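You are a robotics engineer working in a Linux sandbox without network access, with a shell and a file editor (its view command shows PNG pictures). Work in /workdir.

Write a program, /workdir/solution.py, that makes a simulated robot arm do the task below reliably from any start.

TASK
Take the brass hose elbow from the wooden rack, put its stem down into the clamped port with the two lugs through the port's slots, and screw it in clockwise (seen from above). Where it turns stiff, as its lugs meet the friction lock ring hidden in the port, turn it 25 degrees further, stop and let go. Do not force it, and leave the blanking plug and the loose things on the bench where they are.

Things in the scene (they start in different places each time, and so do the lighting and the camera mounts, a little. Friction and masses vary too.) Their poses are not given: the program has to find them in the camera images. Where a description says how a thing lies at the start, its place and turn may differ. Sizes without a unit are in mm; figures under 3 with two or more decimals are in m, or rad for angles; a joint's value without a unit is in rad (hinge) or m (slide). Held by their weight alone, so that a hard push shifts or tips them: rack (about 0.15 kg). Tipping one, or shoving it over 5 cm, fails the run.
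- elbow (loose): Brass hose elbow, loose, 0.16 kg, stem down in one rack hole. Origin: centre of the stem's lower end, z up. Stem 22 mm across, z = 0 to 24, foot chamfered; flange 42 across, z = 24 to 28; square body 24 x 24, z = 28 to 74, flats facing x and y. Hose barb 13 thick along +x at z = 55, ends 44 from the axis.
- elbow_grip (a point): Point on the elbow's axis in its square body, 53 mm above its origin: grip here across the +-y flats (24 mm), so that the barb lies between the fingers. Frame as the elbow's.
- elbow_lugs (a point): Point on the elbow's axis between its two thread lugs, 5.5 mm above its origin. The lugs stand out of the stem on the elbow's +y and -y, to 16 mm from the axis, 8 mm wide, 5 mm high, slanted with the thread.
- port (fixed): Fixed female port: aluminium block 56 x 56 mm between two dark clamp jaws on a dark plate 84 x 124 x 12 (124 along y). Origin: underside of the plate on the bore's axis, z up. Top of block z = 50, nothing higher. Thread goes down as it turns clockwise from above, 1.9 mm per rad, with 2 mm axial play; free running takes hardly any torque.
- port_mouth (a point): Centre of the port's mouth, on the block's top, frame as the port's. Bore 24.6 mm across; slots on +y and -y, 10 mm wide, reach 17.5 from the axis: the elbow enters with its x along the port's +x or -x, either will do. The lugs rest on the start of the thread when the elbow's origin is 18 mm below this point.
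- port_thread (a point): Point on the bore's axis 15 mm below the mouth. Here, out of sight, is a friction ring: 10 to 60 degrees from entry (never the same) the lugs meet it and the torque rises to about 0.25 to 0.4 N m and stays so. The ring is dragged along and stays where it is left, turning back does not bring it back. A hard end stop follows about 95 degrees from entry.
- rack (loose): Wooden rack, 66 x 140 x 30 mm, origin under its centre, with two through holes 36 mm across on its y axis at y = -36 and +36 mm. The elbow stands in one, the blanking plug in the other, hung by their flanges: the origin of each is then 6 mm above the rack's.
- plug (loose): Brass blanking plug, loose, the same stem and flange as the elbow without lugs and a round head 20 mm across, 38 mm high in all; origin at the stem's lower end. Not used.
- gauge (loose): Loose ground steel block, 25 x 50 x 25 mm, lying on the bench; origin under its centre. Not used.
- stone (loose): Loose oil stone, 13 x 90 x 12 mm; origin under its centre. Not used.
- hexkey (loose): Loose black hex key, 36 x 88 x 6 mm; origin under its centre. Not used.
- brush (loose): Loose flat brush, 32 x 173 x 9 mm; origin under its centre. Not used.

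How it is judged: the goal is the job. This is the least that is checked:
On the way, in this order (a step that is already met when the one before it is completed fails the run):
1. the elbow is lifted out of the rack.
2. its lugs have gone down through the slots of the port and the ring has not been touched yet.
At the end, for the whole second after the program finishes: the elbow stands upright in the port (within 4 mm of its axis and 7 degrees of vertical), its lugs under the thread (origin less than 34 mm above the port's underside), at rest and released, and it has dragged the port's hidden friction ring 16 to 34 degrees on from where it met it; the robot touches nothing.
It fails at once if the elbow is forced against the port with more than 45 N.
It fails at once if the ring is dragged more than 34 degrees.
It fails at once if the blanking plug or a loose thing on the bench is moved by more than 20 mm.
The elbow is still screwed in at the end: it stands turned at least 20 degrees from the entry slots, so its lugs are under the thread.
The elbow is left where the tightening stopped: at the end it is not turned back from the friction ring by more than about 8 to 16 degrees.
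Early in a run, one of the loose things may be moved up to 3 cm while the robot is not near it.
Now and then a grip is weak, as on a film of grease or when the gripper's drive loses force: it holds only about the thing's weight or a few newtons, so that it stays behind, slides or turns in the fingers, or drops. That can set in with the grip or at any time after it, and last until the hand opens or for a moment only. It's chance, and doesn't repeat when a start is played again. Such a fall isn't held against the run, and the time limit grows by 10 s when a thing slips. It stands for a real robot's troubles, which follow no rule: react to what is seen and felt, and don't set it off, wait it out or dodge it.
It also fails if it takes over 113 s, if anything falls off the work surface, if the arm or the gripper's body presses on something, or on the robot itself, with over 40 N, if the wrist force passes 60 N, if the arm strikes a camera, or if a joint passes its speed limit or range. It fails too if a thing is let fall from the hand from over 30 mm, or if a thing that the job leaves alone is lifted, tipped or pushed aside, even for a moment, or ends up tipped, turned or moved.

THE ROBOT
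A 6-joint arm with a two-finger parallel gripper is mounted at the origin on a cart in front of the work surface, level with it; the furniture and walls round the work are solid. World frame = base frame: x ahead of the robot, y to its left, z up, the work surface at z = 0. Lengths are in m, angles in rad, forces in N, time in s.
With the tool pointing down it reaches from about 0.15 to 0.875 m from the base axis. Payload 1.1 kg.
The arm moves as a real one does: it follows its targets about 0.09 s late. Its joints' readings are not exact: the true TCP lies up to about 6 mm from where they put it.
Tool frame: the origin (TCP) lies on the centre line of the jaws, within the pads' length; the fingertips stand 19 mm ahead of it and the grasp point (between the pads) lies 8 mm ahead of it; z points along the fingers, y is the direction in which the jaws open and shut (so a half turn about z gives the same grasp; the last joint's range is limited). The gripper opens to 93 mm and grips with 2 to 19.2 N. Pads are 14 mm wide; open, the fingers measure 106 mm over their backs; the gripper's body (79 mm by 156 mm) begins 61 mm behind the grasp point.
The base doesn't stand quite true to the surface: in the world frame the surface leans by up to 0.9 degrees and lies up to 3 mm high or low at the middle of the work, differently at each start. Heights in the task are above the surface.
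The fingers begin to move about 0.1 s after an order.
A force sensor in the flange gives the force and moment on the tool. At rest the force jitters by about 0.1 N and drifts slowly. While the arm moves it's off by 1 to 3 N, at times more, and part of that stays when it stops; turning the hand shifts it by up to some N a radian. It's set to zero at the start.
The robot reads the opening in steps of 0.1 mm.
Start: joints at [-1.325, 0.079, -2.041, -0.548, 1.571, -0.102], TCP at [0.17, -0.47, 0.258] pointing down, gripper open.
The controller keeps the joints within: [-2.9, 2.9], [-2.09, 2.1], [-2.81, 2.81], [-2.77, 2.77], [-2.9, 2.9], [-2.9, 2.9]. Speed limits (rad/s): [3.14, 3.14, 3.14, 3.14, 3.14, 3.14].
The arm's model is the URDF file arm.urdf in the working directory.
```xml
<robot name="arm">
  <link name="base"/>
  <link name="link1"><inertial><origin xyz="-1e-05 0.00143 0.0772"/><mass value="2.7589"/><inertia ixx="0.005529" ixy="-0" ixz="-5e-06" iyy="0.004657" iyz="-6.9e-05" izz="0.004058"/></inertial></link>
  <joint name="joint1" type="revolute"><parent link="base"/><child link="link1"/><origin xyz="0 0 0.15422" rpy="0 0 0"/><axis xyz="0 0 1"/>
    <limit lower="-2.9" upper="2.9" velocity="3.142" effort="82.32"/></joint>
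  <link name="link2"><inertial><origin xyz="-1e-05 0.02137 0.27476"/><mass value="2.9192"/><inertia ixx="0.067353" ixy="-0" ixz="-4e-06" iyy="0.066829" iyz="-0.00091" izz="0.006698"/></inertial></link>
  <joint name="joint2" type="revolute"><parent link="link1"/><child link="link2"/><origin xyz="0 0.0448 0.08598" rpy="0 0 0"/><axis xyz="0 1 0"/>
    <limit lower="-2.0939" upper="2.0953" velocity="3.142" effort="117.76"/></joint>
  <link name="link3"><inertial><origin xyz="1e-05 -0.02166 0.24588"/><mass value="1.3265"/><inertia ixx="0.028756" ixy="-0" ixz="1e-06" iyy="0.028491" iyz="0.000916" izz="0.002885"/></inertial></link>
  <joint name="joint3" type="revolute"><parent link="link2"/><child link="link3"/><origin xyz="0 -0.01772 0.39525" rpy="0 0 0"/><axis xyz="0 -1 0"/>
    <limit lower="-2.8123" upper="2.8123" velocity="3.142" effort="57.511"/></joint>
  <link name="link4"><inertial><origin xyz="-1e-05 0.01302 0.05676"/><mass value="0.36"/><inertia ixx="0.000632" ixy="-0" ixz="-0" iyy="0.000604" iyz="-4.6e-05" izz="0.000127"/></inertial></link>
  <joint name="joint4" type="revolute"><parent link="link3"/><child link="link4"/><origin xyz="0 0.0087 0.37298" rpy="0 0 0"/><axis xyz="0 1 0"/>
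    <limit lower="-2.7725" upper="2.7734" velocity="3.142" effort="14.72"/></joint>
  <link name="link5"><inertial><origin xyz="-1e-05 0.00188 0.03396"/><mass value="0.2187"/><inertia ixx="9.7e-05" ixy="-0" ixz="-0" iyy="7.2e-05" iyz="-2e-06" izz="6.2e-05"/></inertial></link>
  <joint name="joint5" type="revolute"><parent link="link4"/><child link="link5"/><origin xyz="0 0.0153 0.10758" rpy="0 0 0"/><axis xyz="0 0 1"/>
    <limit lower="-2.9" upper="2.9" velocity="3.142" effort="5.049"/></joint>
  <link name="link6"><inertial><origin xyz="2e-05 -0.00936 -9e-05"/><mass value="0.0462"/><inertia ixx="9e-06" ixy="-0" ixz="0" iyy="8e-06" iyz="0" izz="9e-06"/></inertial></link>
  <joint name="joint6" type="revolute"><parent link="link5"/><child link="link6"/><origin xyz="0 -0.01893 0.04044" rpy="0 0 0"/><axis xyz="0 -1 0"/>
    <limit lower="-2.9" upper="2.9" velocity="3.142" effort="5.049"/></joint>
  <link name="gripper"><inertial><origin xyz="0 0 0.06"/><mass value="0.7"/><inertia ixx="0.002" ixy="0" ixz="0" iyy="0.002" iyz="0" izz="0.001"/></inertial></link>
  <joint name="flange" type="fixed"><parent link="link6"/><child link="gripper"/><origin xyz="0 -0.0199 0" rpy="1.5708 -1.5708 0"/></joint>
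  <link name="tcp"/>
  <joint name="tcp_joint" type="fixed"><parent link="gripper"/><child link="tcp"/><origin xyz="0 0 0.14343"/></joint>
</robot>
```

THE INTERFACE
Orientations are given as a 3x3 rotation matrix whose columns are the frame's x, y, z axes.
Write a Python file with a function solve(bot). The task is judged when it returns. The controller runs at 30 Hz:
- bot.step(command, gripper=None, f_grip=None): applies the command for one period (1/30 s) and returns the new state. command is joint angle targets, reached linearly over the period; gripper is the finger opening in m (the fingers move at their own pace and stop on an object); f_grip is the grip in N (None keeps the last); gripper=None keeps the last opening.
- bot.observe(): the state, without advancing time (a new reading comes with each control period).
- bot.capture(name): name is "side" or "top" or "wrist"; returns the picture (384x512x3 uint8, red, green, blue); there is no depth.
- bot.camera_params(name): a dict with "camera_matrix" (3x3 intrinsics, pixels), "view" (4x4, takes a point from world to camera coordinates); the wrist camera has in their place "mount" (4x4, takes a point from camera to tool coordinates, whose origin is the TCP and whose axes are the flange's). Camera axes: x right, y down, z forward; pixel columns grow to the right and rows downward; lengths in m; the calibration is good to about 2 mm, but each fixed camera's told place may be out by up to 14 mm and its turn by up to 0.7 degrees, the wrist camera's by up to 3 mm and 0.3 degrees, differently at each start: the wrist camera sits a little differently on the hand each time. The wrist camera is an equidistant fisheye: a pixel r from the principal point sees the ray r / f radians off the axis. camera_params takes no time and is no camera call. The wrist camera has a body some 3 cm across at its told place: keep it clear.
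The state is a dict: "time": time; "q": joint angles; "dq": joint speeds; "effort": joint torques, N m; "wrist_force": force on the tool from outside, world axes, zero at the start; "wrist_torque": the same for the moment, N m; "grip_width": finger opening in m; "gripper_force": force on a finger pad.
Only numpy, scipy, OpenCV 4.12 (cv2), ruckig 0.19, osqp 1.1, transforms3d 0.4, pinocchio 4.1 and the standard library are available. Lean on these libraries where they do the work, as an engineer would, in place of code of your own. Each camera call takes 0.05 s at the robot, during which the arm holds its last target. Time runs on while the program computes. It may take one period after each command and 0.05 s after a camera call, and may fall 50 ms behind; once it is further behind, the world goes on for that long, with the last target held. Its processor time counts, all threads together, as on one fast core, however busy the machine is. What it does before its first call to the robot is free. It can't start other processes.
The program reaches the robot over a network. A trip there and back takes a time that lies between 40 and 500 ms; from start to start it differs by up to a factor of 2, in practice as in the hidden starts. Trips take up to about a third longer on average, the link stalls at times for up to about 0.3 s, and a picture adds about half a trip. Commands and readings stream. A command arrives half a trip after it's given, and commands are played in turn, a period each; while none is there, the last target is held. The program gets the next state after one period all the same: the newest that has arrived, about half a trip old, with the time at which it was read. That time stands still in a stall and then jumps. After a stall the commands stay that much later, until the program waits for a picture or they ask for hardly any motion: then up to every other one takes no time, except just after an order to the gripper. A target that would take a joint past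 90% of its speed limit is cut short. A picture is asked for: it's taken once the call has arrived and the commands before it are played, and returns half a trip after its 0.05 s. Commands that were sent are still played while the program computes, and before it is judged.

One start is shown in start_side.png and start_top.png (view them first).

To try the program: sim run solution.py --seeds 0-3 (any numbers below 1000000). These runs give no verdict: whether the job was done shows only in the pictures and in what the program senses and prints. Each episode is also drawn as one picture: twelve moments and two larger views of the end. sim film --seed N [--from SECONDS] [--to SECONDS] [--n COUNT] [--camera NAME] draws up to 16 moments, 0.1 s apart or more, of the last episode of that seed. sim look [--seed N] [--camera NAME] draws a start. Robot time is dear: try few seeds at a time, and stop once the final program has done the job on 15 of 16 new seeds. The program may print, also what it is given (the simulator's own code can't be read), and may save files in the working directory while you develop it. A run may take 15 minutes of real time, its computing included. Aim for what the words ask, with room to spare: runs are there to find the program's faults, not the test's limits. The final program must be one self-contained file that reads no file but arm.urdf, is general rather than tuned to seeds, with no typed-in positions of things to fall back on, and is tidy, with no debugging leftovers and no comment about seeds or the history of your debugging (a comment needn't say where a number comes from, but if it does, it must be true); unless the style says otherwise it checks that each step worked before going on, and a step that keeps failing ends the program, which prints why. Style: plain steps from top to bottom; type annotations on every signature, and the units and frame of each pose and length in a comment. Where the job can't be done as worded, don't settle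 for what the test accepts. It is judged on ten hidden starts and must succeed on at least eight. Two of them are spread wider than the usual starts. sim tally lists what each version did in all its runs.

View /workdir/start_side.png

View /workdir/start_top.png

```bash
cd /workdir; ls -la; cat arm.urdf | head -50; sim --help; sim run --help; sim look --help; sim film --help; nproc; python -V
```

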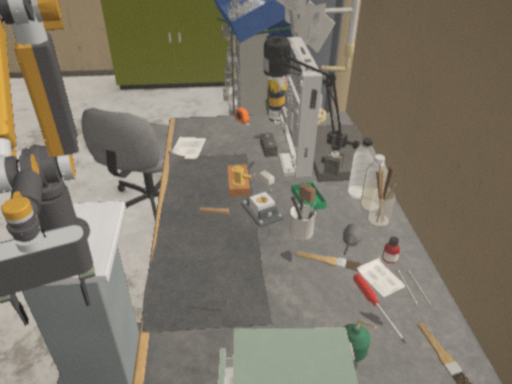

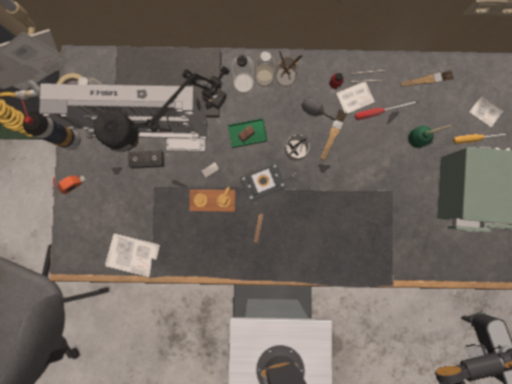

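```text
total 516
drwxr-xr-x  3 agent agent   4096 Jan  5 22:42 .
drwxr-xr-x 23 root  root    4096 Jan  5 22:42 ..
-rw-r--r--  1 agent agent   3030 Jan  1  1970 arm.urdf
drwxr-xr-x  2 agent agent   4096 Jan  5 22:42 pics
-rw-r--r--  1 agent agent 286716 Jan  1  1970 start_side.png
-rw-r--r--  1 agent agent 224751 Jan  1  1970 start_top.png
<robot name="arm">
  <link name="base"/>
  <link name="link1"><inertial><origin xyz="-1e-05 0.00143 0.0772"/><mass value="2.7589"/><inertia ixx="0.005529" ixy="-0" ixz="-5e-06" iyy="0.004657" iyz="-6.9e-05" izz="0.004058"/></inertial></link>
  <joint name="joint1" type="revolute"><parent link="base"/><child link="link1"/><origin xyz="0 0 0.15422" rpy="0 0 0"/><axis xyz="0 0 1"/>
    <limit lower="-2.9" upper="2.9" velocity="3.142" effort="82.32"/></joint>
  <link name="link2"><inertial><origin xyz="-1e-05 0.02137 0.27476"/><mass value="2.9192"/><inertia ixx="0.067353" ixy="-0" ixz="-4e-06" iyy="0.066829" iyz="-0.00091" izz="0.006698"/></inertial></link>
  <joint name="joint2" type="revolute"><parent link="link1"/><child link="link2"/><origin xyz="0 0.0448 0.08598" rpy="0 0 0"/><axis xyz="0 1 0"/>
    <limit lower="-2.0939" upper="2.0953" velocity="3.142" effort="117.76"/></joint>
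  <link name="link3"><inertial><origin xyz="1e-05 -0.02166 0.24588"/><mass value="1.3265"/><inertia ixx="0.028756" ixy="-0" ixz="1e-06" iyy="0.028491" iyz="0.000916" izz="0.002885"/></inertial></link>
  <joint name="joint3" type="revolute"><parent link="link2"/><child link="link3"/><origin xyz="0 -0.01772 0.39525" rpy="0 0 0"/><axis xyz="0 -1 0"/>
    <limit lower="-2.8123" upper="2.8123" velocity="3.142" effort="57.511"/></joint>
  <link name="link4"><inertial><origin xyz="-1e-05 0.01302 0.05676"/><mass value="0.36"/><inertia ixx="0.000632" ixy="-0" ixz="-0" iyy="0.000604" iyz="-4.6e-05" izz="0.000127"/></inertial></link>
  <joint name="joint4" type="revolute"><parent link="link3"/><child link="link4"/><origin xyz="0 0.0087 0.37298" rpy="0 0 0"/><axis xyz="0 1 0"/>
    <limit lower="-2.7725" upper="2.7734" velocity="3.142" effort="14.72"/></joint>
  <link name="link5"><inertial><origin xyz="-1e-05 0.00188 0.03396"/><mass value="0.2187"/><inertia ixx="9.7e-05" ixy="-0" ixz="-0" iyy="7.2e-05" iyz="-2e-06" izz="6.2e-05"/></inertial></link>
  <joint name="joint5" type="revolute"><parent link="link4"/><child link="link5"/><origin xyz="0 0.0153 0.10758" rpy="0 0 0"/><axis xyz="0 0 1"/>
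    <limit lower="-2.9" upper="2.9" velocity="3.142" effort="5.049"/></joint>
  <link name="link6"><inertial><origin xyz="2e-05 -0.00936 -9e-05"/><mass value="0.0462"/><inertia ixx="9e-06" ixy="-0" ixz="0" iyy="8e-06" iyz="0" izz="9e-06"/></inertial></link>
  <joint name="joint6" type="revolute"><parent link="link5"/><child link="link6"/><origin xyz="0 -0.01893 0.04044" rpy="0 0 0"/><axis xyz="0 -1 0"/>
    <limit lower="-2.9" upper="2.9" velocity="3.142" effort="5.049"/></joint>
  <link name="gripper"><inertial><origin xyz="0 0 0.06"/><mass value="0.7"/><inertia ixx="0.002" ixy="0" ixz="0" iyy="0.002" iyz="0" izz="0.001"/></inertial></link>
  <joint name="flange" type="fixed"><parent link="link6"/><child link="gripper"/><origin xyz="0 -0.0199 0" rpy="1.5708 -1.5708 0"/></joint>
  <link name="tcp"/>
  <joint name="tcp_joint" type="fixed"><parent link="gripper"/><child link="tcp"/><origin xyz="0 0 0.14343"/></joint>
</robot>usage: sim [-h] {run,look,film,tally} ...

positional arguments:
  {run,look,film,tally}

options:
  -h, --help            show this help message and exit
usage: sim run [-h] [--seeds SEEDS] [--film] program

positional arguments:
  program

options:
  -h, --help     show this help message and exit
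  --seeds SEEDS
  --film
usage: sim look [-h] [--seed SEED] [--camera CAMERA]

options:
  -h, --help       show this help message and exit
  --seed SEED
  --camera CAMERA
usage: sim film [-h] [--seed SEED] [--from START] [--to STOP] [--n N]
                [--camera CAMERA]

options:
  -h, --help       show this help message and exit
  --seed SEED
  --from START
  --to STOP
  --n N
  --camera CAMERA
4
Python 3.13.15
```

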